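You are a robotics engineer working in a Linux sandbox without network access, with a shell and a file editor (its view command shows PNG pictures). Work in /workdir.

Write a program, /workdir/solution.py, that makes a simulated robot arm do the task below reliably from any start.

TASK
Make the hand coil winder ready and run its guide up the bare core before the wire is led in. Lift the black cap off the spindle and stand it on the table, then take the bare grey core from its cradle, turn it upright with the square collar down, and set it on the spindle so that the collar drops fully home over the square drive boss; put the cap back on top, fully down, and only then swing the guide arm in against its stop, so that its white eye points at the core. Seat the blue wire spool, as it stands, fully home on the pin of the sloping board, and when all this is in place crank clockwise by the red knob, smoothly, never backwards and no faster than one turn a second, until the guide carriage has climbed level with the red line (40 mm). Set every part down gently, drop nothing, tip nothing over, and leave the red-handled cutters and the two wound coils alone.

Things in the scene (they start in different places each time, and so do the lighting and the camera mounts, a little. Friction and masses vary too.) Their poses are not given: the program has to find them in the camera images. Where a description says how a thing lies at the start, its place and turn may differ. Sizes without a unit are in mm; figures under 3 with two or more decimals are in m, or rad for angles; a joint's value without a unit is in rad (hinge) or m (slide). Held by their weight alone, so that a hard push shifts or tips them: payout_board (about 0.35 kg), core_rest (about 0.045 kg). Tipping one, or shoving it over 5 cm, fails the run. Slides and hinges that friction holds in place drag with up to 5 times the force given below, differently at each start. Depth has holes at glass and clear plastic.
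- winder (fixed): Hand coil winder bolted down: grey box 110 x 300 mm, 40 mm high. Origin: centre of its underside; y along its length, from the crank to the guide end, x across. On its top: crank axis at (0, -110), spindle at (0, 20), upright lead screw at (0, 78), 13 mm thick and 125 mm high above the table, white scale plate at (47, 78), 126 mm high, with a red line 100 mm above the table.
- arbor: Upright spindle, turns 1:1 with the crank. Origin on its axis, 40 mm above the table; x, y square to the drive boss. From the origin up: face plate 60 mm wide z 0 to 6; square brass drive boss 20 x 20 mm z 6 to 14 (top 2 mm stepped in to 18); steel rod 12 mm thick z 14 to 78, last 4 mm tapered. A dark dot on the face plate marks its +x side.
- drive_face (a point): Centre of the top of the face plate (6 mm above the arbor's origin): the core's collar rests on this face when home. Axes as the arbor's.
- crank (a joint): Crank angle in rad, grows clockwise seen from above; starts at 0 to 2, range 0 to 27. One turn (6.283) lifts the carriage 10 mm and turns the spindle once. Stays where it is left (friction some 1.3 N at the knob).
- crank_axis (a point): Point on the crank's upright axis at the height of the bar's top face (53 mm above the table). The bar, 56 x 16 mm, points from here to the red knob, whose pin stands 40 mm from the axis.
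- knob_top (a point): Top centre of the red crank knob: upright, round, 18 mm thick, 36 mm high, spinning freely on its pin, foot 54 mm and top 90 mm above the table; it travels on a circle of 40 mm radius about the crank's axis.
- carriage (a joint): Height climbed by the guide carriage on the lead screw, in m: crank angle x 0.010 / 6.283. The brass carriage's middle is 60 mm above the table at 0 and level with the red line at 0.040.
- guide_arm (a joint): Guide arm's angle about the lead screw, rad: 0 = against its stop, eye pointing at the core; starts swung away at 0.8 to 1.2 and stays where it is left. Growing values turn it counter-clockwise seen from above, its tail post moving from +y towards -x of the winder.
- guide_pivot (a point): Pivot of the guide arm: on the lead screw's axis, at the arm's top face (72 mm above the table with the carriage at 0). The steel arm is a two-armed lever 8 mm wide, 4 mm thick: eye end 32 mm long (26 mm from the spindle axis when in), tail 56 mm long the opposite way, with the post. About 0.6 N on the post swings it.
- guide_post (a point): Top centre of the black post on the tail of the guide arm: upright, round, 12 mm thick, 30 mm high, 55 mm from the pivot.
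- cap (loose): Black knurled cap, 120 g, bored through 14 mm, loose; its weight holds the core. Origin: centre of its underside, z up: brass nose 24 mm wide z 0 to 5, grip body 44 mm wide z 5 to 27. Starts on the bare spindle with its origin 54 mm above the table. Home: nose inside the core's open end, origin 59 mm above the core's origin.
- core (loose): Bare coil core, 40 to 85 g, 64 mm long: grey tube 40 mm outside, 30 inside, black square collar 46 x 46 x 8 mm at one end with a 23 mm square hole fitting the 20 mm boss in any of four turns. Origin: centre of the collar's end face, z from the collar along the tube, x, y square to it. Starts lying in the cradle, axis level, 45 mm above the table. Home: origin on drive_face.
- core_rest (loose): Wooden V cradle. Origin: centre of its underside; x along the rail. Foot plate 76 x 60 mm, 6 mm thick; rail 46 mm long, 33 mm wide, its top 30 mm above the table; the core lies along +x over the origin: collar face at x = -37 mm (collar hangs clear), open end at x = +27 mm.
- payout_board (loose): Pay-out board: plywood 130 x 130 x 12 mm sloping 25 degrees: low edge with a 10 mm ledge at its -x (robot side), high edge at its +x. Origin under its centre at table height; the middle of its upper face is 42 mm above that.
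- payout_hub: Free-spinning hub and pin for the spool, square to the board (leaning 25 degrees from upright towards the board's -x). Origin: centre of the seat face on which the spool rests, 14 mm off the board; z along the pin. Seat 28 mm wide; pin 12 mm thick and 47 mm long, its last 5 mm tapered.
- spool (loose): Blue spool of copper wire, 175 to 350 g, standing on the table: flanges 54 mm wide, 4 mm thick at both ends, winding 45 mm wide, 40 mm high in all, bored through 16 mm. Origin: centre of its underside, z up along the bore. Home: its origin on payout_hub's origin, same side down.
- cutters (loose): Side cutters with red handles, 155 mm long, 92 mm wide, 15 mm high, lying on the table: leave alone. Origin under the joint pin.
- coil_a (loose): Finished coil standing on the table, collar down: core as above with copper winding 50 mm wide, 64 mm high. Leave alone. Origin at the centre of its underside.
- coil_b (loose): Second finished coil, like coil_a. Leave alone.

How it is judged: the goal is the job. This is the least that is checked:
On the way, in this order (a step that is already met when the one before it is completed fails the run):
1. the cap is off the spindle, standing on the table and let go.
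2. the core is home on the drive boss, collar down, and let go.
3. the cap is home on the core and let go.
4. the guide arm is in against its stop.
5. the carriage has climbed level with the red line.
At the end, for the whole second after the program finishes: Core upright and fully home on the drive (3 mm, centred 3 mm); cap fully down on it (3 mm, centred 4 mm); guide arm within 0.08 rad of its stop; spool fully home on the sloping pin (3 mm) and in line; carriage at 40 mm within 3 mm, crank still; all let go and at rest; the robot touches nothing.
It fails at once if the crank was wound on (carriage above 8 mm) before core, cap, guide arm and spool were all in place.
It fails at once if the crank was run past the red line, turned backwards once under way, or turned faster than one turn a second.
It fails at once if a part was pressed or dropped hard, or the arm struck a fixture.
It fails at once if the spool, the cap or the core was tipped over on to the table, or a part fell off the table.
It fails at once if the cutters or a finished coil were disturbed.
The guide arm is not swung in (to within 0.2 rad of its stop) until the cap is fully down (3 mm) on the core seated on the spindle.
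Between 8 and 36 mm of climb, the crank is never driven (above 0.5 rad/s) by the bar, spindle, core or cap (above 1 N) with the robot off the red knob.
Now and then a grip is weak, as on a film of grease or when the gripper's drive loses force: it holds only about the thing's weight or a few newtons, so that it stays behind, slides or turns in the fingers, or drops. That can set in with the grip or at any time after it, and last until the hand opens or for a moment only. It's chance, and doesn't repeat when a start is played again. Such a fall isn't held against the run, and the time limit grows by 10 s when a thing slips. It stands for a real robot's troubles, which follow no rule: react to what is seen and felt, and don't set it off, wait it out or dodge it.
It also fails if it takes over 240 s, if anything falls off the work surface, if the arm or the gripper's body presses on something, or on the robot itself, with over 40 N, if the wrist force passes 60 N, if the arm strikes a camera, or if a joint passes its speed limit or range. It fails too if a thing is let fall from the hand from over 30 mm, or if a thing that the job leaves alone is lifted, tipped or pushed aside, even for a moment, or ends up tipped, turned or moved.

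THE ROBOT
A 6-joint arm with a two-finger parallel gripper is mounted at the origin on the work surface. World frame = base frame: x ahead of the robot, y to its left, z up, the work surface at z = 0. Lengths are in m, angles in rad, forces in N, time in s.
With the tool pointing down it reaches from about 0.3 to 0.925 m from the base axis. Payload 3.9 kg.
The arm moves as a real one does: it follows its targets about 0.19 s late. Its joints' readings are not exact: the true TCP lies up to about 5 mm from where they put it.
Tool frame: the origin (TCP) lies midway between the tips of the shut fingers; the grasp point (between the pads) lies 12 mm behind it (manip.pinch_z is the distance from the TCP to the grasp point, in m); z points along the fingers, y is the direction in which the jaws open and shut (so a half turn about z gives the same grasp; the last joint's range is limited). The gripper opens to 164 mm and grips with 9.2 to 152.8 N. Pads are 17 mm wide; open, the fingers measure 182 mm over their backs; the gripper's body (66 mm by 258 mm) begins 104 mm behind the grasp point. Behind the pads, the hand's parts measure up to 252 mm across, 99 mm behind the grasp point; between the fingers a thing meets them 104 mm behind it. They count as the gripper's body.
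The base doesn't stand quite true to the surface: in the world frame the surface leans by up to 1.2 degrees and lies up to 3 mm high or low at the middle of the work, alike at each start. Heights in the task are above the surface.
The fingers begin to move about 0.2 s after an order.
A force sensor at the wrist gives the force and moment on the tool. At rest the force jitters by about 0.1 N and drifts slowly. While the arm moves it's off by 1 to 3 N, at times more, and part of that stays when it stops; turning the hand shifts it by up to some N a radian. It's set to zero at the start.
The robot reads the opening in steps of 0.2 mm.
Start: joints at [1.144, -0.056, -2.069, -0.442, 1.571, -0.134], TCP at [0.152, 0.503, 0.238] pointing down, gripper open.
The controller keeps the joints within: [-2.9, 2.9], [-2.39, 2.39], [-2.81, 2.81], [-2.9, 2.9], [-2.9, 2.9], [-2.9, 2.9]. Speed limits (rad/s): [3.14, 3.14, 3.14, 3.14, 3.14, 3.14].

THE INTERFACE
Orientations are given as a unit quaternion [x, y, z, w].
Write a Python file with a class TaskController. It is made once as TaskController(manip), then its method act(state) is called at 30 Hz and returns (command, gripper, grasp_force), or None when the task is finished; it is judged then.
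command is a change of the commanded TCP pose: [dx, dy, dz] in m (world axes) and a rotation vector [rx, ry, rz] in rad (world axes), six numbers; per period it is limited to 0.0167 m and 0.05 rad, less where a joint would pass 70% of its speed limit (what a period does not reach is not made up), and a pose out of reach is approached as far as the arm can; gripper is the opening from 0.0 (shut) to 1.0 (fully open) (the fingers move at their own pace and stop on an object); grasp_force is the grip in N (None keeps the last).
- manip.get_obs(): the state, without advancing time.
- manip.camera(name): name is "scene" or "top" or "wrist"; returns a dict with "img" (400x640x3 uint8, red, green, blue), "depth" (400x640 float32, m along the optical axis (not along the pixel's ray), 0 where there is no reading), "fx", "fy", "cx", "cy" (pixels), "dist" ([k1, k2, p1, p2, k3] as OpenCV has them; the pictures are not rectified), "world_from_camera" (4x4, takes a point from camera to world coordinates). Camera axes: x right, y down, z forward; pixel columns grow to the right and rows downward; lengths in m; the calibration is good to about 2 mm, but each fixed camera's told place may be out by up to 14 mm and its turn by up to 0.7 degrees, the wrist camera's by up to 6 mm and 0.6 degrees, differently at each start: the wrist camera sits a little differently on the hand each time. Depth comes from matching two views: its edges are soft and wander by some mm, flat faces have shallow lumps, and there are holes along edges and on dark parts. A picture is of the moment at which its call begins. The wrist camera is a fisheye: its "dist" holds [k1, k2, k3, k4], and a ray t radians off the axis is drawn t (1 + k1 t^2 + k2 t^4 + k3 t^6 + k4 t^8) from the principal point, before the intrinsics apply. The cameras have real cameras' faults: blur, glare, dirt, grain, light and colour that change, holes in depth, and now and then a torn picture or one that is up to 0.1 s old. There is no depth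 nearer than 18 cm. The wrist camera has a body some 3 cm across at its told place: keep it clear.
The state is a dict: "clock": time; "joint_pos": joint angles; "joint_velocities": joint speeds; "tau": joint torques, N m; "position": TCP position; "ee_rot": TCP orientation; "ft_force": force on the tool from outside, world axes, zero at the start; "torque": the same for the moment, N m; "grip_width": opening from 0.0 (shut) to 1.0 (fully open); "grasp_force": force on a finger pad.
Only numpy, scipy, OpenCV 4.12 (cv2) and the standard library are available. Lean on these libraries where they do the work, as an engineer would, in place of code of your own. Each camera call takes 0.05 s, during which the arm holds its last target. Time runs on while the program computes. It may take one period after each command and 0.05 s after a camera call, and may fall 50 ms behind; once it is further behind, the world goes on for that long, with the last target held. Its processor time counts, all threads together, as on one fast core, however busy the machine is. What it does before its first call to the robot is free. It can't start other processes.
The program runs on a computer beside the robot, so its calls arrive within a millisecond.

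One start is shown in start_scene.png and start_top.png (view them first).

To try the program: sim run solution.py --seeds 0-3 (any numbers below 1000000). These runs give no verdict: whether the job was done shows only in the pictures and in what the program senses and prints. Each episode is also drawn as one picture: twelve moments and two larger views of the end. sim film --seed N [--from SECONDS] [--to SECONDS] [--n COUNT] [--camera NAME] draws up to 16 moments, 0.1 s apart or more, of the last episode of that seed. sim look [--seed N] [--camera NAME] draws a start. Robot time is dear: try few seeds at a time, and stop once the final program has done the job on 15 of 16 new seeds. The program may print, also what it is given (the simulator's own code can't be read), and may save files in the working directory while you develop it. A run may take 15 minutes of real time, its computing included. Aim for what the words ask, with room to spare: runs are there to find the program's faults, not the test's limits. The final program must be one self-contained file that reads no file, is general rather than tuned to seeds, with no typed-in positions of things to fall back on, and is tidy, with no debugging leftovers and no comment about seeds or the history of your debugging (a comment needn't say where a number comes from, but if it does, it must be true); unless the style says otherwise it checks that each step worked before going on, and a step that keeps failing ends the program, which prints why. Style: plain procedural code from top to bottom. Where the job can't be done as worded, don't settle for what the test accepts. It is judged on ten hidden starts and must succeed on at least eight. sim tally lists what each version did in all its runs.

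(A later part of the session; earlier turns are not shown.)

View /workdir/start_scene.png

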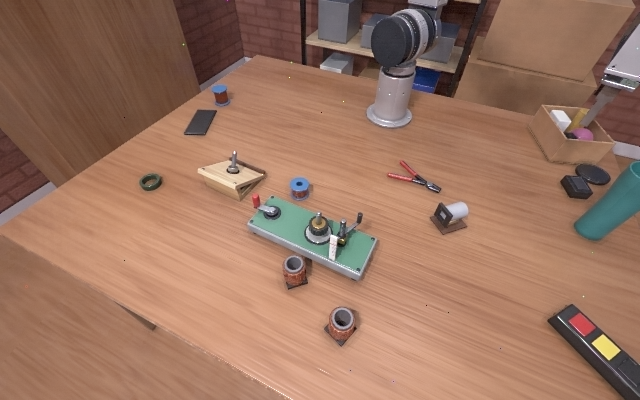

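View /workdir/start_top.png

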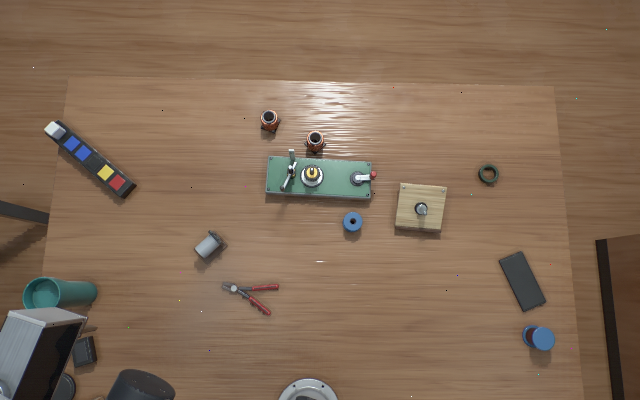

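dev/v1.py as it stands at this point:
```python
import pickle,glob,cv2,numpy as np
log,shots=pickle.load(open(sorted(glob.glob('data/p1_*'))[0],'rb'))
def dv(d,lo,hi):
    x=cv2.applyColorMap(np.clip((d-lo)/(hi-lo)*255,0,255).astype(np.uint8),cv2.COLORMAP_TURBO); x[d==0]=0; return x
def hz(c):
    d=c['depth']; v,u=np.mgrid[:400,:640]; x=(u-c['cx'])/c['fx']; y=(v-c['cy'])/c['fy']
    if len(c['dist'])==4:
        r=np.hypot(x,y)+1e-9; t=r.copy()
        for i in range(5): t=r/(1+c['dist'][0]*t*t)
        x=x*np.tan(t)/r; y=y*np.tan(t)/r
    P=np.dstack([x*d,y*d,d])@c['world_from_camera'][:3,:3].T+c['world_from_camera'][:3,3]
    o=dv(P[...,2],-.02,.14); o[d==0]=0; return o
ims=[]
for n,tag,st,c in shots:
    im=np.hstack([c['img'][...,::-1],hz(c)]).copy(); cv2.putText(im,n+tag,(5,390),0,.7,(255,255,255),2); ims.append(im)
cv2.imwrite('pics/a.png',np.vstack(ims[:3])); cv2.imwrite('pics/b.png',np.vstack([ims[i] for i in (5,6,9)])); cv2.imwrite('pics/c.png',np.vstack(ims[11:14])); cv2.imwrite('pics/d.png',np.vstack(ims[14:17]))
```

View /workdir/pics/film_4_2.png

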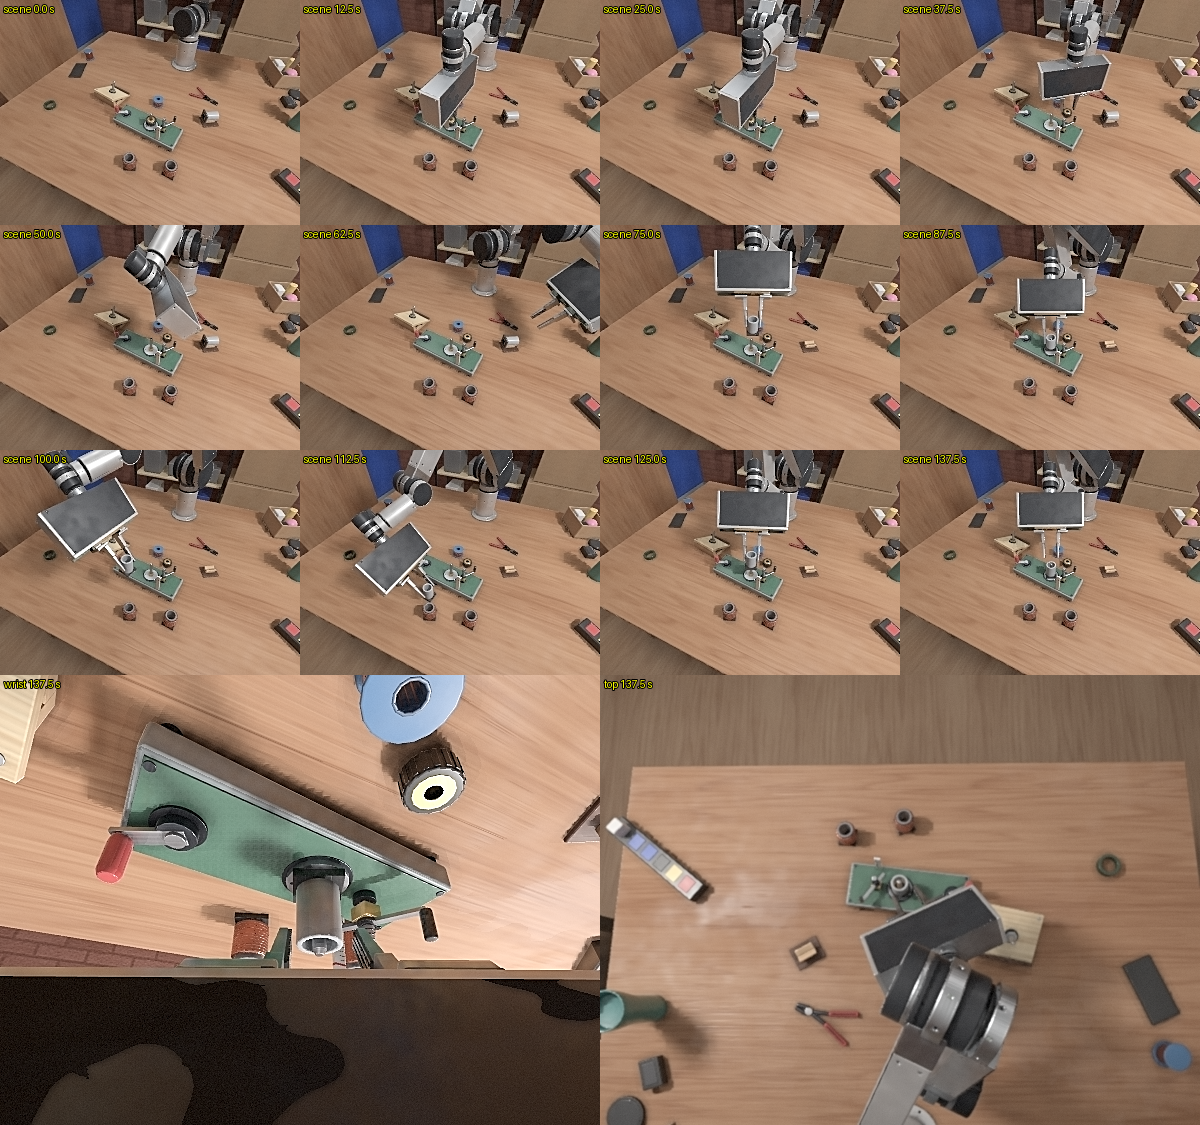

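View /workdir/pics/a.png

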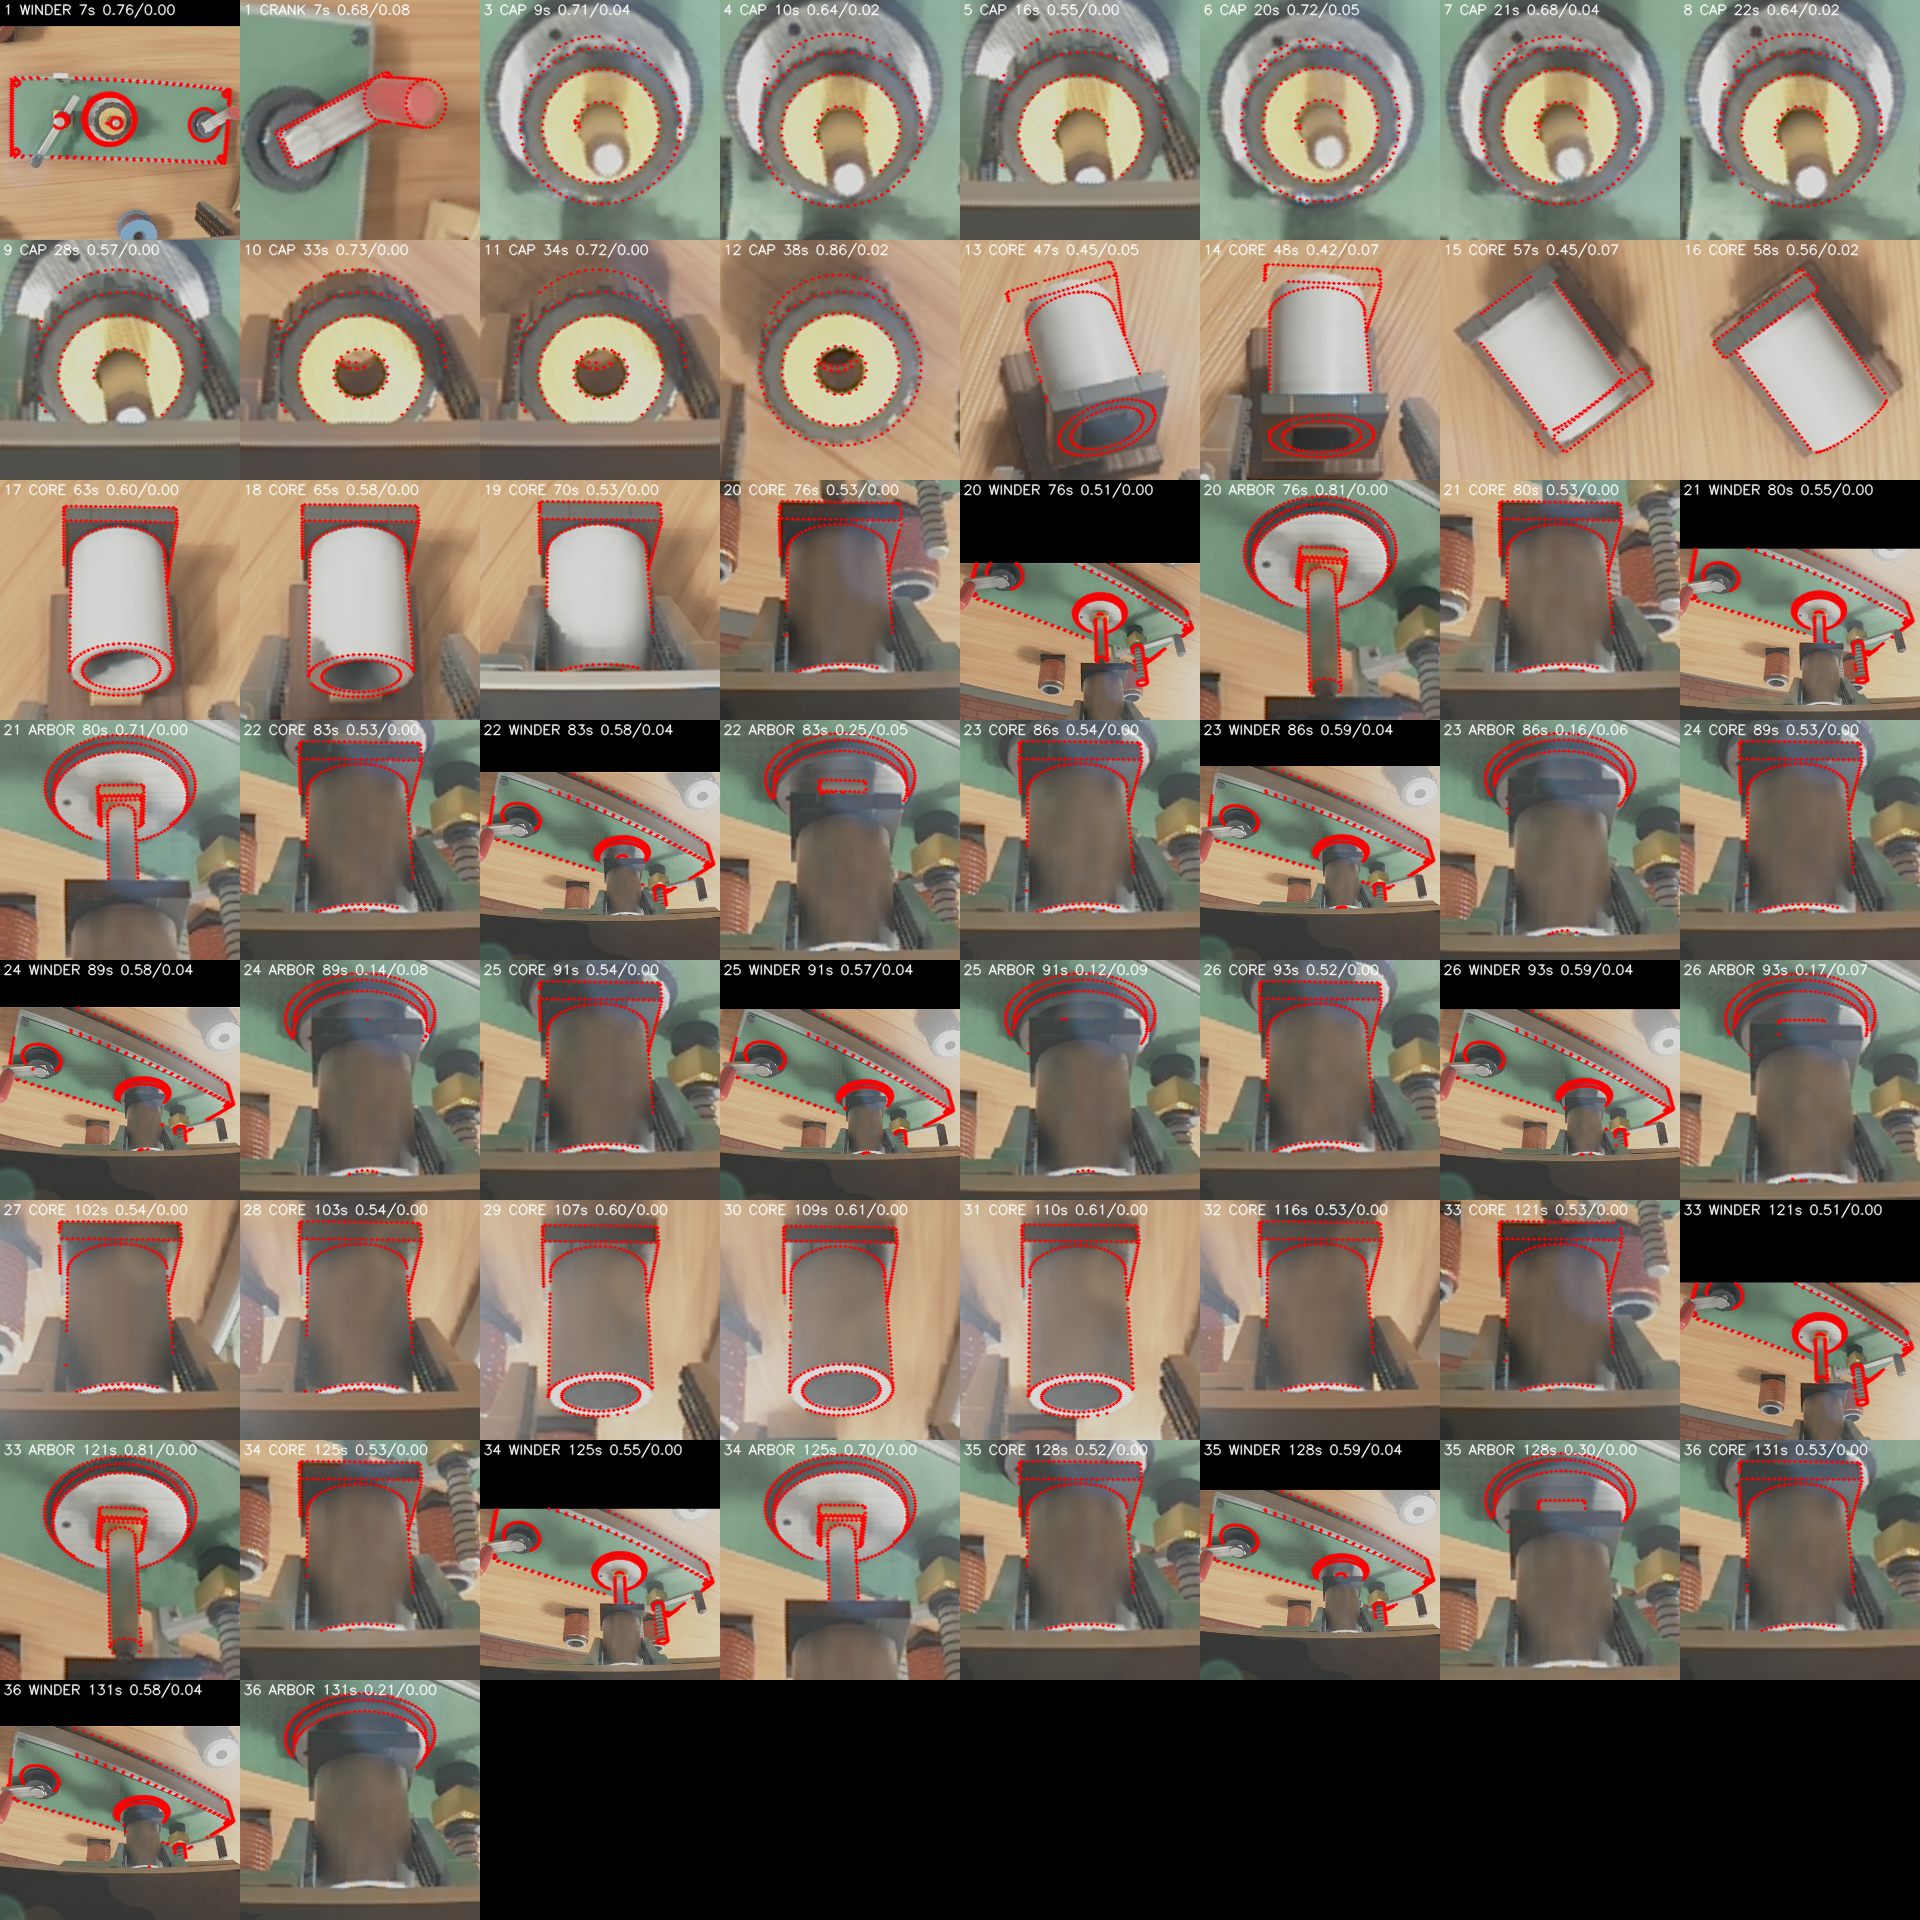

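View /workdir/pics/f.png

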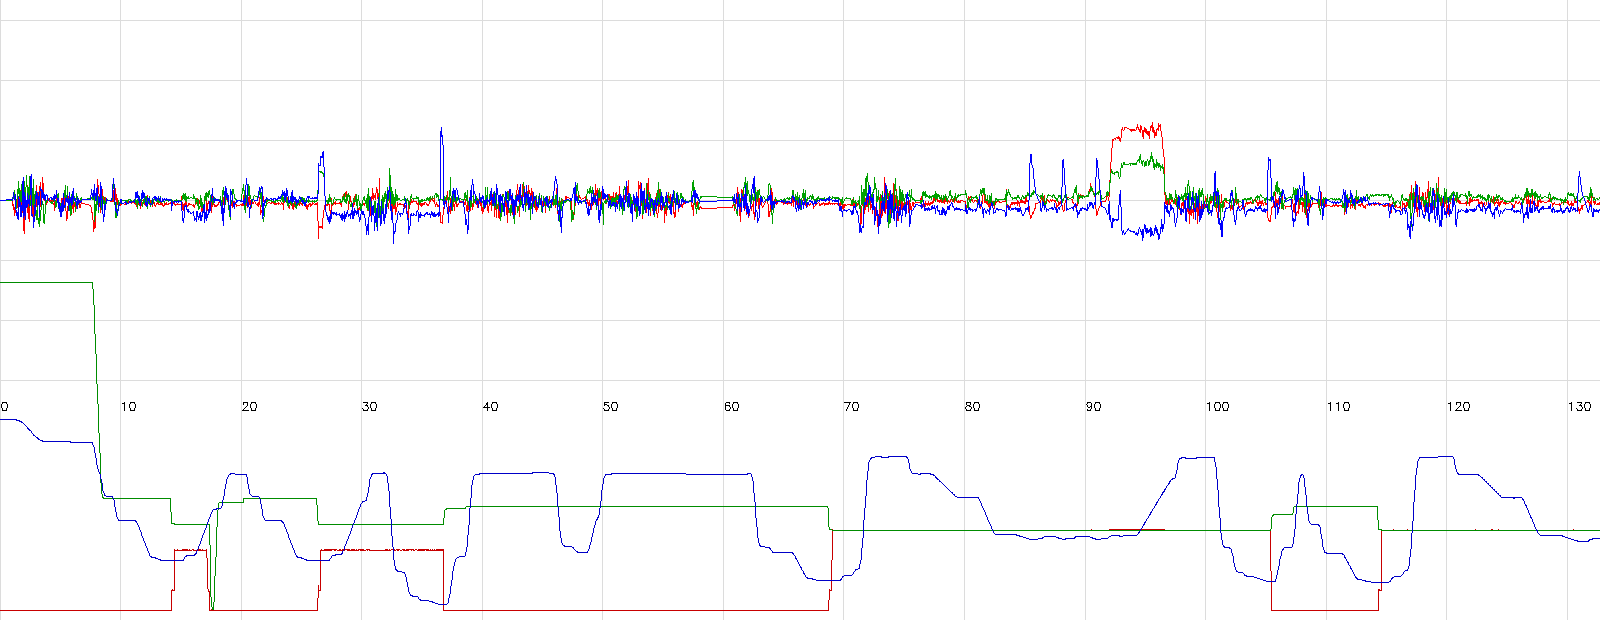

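```bash
cd /workdir; python3 - <<'EOF'
exec(open('dev/rev.py').read())
L=load(-1); im=np.zeros((600,1600,3),np.uint8)
W=[f[3] for f in L['fits'] if f[1]=='WINDER' and f[0]==21][-1]
for i,c in ((21,(255,255,255)),(22,(0,255,255))):
    v=view_of(L,i); Q=apply(inv(W),v.points[v.firm])*1000
    for q in Q[(abs(Q[:,1])<120)&(abs(Q[:,0]+50)<25)]: cv2.circle(im,(int(400+(q[0]+50)*10),int(520-q[2]*10)),1,c,-1)
L1=load(0); W=[f[3] for f in L1['fits'] if f[1]=='WINDER' and f[0]==1][-1]; v=view_of(L1,13); Q=apply(inv(W),v.points[v.firm])*1000
v=view_of(L,30); W=[f[3] for f in L['fits'] if f[1]=='WINDER' and f[0]==1][-1];Q=apply(inv(W),v.points[v.firm])*1000
for q in Q[(abs(Q[:,1])<120)&(abs(Q[:,0]-50)<25)]: cv2.circle(im,(int(1200+(q[0]-50)*10),int(520-q[2]*10)),1,c,-1)
for x in (350,380,400,1200,1220,1250): cv2.line(im,(x,0),(x,600),(0,0,255))
for z in range(0,50,10): cv2.line(im,(0,520-z*10),(1600,520-z*10),(255,0,0))
cv2.imwrite('pics/b.png',im)
L=load(-2); fits(L,t0=56,size=240,n=8); plot(L); phases(L,78,120)
EOF
```

View /workdir/pics/b.png

View /workdir/pics/a.png

View /workdir/pics/film_4_3.png

```text
 56.2 16 CORE    [652.71 -45.75  47.34] z [-0.15  0.61] yaw 54.8 tool [30.03 -0.41 73.28] [-40.48  -0.18] [0.57 0.  ]
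 56.2 16 WINDER  [653.45 -66.22   1.71] z [-0.15  0.61] yaw 1.3 tool [ 73.79 -12.21  94.42] [-40.48  -0.18] [0.56 0.  ]
 56.2 16 ARBOR   [652.66 -46.1   41.89] z [-0.15  0.61] yaw -33.4 tool [34.08 -0.5  76.95] [-40.48  -0.18] [0.22 0.  ]
 59.4 17 CAP     [525.87 -30.02   1.18] z [-0.31  0.5 ] yaw -79.4 tool [19.83  0.11 86.34] [ 0.   -0.03] [0.84 0.03]
 60.6 18 CAP     [525.73 -30.08   1.07] z [-0.31  0.51] yaw -79.1 tool [-0.    0.12 56.07] [ 0.02 -0.  ] [0.82 0.04]
 66.4 19 CAP     [525.87 -30.32   7.86] z [-0.17  1.04] yaw -78.6 tool [ 0.18 -0.41  6.07] [-0.56  0.16] [0.65 0.  ]
 69.3 20 CAP     [650.15  -0.56 139.05] z [-0.11 -0.1 ] yaw -48.9 tool [ 0.18 -0.44  6.04] [0.06 0.01] [0.63 0.  ]
 69.3 20 WINDER  [652.61 -66.35   1.75] z [-0.31  0.48] yaw 1.3 tool [ 66.09  -1.21 143.31] [-0.52  0.19] [0.45 0.  ]
 72.2 21 CAP     [651.93 -45.4  123.72] z [-0.38  0.47] yaw -49.3 tool [ 0.25 -0.53  6.04] [0.07 0.04] [0.65 0.  ]
 72.2 21 WINDER  [652.55 -66.83   1.7 ] z [-0.3  0.5] yaw 1.3 tool [ 20.52   0.02 128.25] [ 0.04 -0.04] [0.44 0.  ]
 77.1 22 CAP     [651.78 -45.51 106.76] z [-0.11 -0.16] yaw -49.6 tool [-0.24 -0.41  5.96] [ 0.76 -0.2 ] [0.62 0.  ]
 77.1 22 WINDER  [652.55 -66.78   1.68] z [-0.3  0.5] yaw 1.3 tool [ 19.94  -0.14 111.26] [ 0.09 -0.02] [0.43 0.  ]
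 78.9 23 CAP     [651.87 -45.75 106.88] z [-0.31  0.5 ] yaw -49.5 tool [ 0.1  -1.03 60.91] [0.07 0.06] [0.87 0.01]
 78.9 23 WINDER  [652.61 -66.82   1.89] z [-0.31  0.5 ] yaw 1.3 tool [ 20.11  -0.87 166.11] [0.07 0.06] [0.47 0.  ]
 80.3 24 WINDER  [652.13 -66.43   1.9 ] z [-0.31  0.47] yaw 1.3 tool [102.54   0.48 182.45] [ 0.04 -0.  ] [0.49 0.  ]
 80.3 24 CAP     [651.77 -45.43 107.  ] z [-0.31  0.47] yaw -88.5 tool [82.48 -0.18 77.17] [ 0.04 -0.  ] [0.81 0.05]
 80.3 24 GUIDE   [650.2   12.67  74.11] z [-0.31  0.47] yaw 64.0 tool [ 24.06   0.3  109.54] [ 0.04 -0.  ] [0.57 0.05]
 92.2 25 WINDER  [652.1  -66.47   1.9 ] z [-0.31  0.46] yaw 1.3 tool [102.97   0.43 182.33] [0.05 0.01] [0.5 0. ]
 92.2 25 CAP     [651.71 -45.38 106.98] z [-0.31  0.46] yaw -88.3 tool [82.83 -0.18 77.06] [0.05 0.01] [0.82 0.03]
 92.2 25 GUIDE   [650.35  12.    74.19] z [-0.31  0.46] yaw 1.0 tool [ 25.14   0.06 109.33] [0.05 0.01] [0.5  0.02]
 94.8 26 BOARD   [ 539.69 -361.04   58.89] z [-24.36   0.41] yaw 0.7 tool [ 37.33  -0.77 115.17] [-0.47 24.07] [0.85 0.01]
 97.6 27 SPOOL   [442.85 -60.27   1.05] z [-0.3   0.54] yaw -0.0 tool [18.18  2.13 82.13] [-0.02 -0.02] [0.73 0.01]
 98.8 28 SPOOL   [442.74 -60.4    0.88] z [-0.29  0.56] yaw -0.6 tool [ 0.13  0.09 52.14] [-0.01  0.  ] [0.76 0.01]
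105.0 29 SPOOL   [442.98 -60.71   7.36] z [-0.01  0.7 ] yaw -2.3 tool [ 0.33 -0.41  3.09] [-0.14 -0.27] [0.41 0.  ]
108.9 30 SPOOL   [ 511.41 -315.26  117.42] z [-24.45  -0.06] yaw -2.5 tool [ 0.03 -0.6   2.97] [ 0.33 -0.18] [0.41 0.  ]
108.9 30 BOARD   [ 539.98 -361.08   58.81] z [-24.39   0.41] yaw 1.0 tool [45.54 -0.12 68.38] [-0.13 -0.25] [0.76 0.01]
111.8 31 SPOOL   [ 518.59 -360.78  103.82] z [-24.45   0.78] yaw -2.5 tool [ 0.14 -0.54  3.07] [-0.05 -0.11] [0.43 0.  ]
111.8 31 BOARD   [ 539.94 -361.26   58.69] z [-24.4    0.39] yaw 1.3 tool [-0.02 -0.5  53.  ] [ 0.34 -0.16] [0.46 0.01]
  78.5  0.4 replace_cap/thread/look                              F [-1.9 -0.6 -0.3] [-0.  -0.   0.4] gap 48.8 0.0
  78.9  1.0 swing_guide_in/look_at_guide/travel/move             F [-1.3 -3.  -0.9] [1.  1.2 1.2] gap 30.0 0.0
  79.8  0.4 swing_guide_in/look_at_guide/look                    F [-0.7 -0.1 -0.3] [0.7 1.5 1.1] gap 30.0 0.0
  80.3  2.0 swing_guide_in/move                                  F [-1.1 -1.2 -2.4] [1.2 1.1 1.5] gap 30.0 0.0
  82.3  0.7 swing_guide_in/resting_force                         F [-0.6 -0.7 -0.4] [0.2 0.3 0.4] gap 30.0 0.0
  83.0  1.7 swing_guide_in/slide                                 F [-0.6 -1.1 -0.8] [0.7 1.  0.7] gap 30.0 0.0
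  84.8  3.2 swing_guide_in                                       F [-1.9 -2.6 -1.3] [0.5 0.4 1. ] gap 30.0 0.5
  88.0  0.5 swing_guide_in/resting_force                         F [-1.5 -0.9 -1.4] [-1.2 -0.5 -0.9] gap 30.0 0.6
  88.6  1.5 swing_guide_in/slide                                 F [-6.5 -0.6 -1.5] [-1.3  2.   1.1] gap 30.0 3.2
  90.2  0.6 swing_guide_in/move                                  F [-7.3 -1.2 -1.5] [1.1 1.  1.8] gap 30.0 0.0
  90.8  0.9 swing_guide_in/look_at_guide/travel/move             F [-0.8 -1.2 -2. ] [1.  1.8 1.5] gap 30.0 0.0
  91.8  0.5 swing_guide_in/look_at_guide/look                    F [-1.7 -1.1 -0. ] [ 0.2 -0.1  0.9] gap 30.0 0.0
  92.2  2.1 seat_spool/travel/move                               F [-2.8 -2.9 -1.9] [1.8 2.7 1.1] gap 30.0 0.0
  94.4  0.4 seat_spool/look                                      F [-0.5 -2.  -0.3] [-0.1  0.1  0.8] gap 30.0 0.0
  94.8  2.2 seat_spool/fetch/locate/travel/move                  F [-2.1 -3.3 -2.2] [1.3 2.3 2.1] gap 66.1 0.0
  97.0  0.5 seat_spool/fetch/locate/look                         F [-0.6 -1.  -2. ] [0.6 0.2 0. ] gap 66.1 0.0
  97.6  0.7 seat_spool/fetch/take/move                           F [-0.4 -1.1 -1.2] [1.2 0.7 0.8] gap 66.1 0.0
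  98.3  0.5 seat_spool/fetch/take/look                           F [-0.4 -0.8 -1.5] [ 0.3 -0.1 -0.2] gap 66.1 0.0
  98.8  0.4 seat_spool/fetch/take/grasp/move                     F [-0.1 -0.3 -0.4] [ 0.  -0.1 -0.3] gap 66.1 0.0
  99.3  0.0 seat_spool/fetch/take/grasp/open_jaws                F [-0.  -0.3 -0.2] [-0.  -0.3 -0.2] gap 66.1 0.0
  99.3  0.5 seat_spool/fetch/take/grasp/resting_force            F [-0.2 -0.2 -0.3] [ 0.  -0.1 -0.1] gap 66.1 0.0
  99.8  2.5 seat_spool/fetch/take/grasp/slide                    F [-5.1 -0.8 -0.8] [0.5 1.6 9.5] gap 66.1 4.8
 102.3  0.2 seat_spool/fetch/take/grasp/move                     F [-5.6  1.6  9.7] [-4.8  1.8 10.6] gap 66.1 5.0
 102.5  0.5 seat_spool/fetch/take/grasp/resting_force            F [-2.8 -0.4 -0.2] [1.1 1.2 5.6] gap 66.1 0.0
 103.1  1.0 seat_spool/fetch/take/grasp/close_jaws               F [-0.4 -0.3 -2.3] [0.4 1.1 0.1] gap 51.7 49.7
 104.1  0.6 seat_spool/fetch/take/slide                          F [-0.4 -0.8 -2.8] [ 0.3  0.2 -1.9] gap 51.7 49.7
 104.7  0.3 seat_spool/fetch/take/look                           F [-0.  -0.3 -2.4] [ 0.2 -0.2 -2.2] gap 51.7 49.7
 105.0  0.8 seat_spool/fetch/take/slide                          F [-0.4 -0.4 -2.9] [ 0.4  0.5 -1.8] gap 51.7 49.7
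 105.8  2.6 seat_spool/carry/travel/move                         F [-2.  -2.9 -4.4] [ 2.2  0.9 -0.5] gap 51.7 49.7
 108.5  0.4 seat_spool/thread/look                               F [-0.8 -0.8 -3. ] [ 0.6 -0.1 -2. ] gap 51.7 49.7
 108.9  0.9 seat_spool/thread/move                               F [-0.9 -1.2 -2.6] [ 0.5  1.2 -1.6] gap 51.7 49.7
 109.9  0.5 seat_spool/thread/resting_force                      F [-0.3 -1.1 -2.6] [ 0.3 -0.  -1.5] gap 51.7 49.7
 110.5  1.0 seat_spool/thread/slide                              F [-0.6 -0.6 -2.6] [ 0.6  0.2 -1.7] gap 51.7 49.7
 111.5  0.3 seat_spool/thread/look                               F [-0.2 -0.1 -2.5] [-0.   0.1 -2.2] gap 51.7 49.7
 111.8  0.4 seat_spool/thread/move                               F [-0.3  0.1 -2.8] [-0.1  0.4 -1.6] gap 51.7 49.7
 112.3  0.5 seat_spool/thread/resting_force                      F [-0.4 -0.2 -2.7] [-0.   0.1 -2.1] gap 51.7 49.7
 112.9  1.6 seat_spool/thread/slide                              F [-0.5 -0.4 -2.8] [ 0.4  0.2 -1.9] gap 51.7 49.7
```

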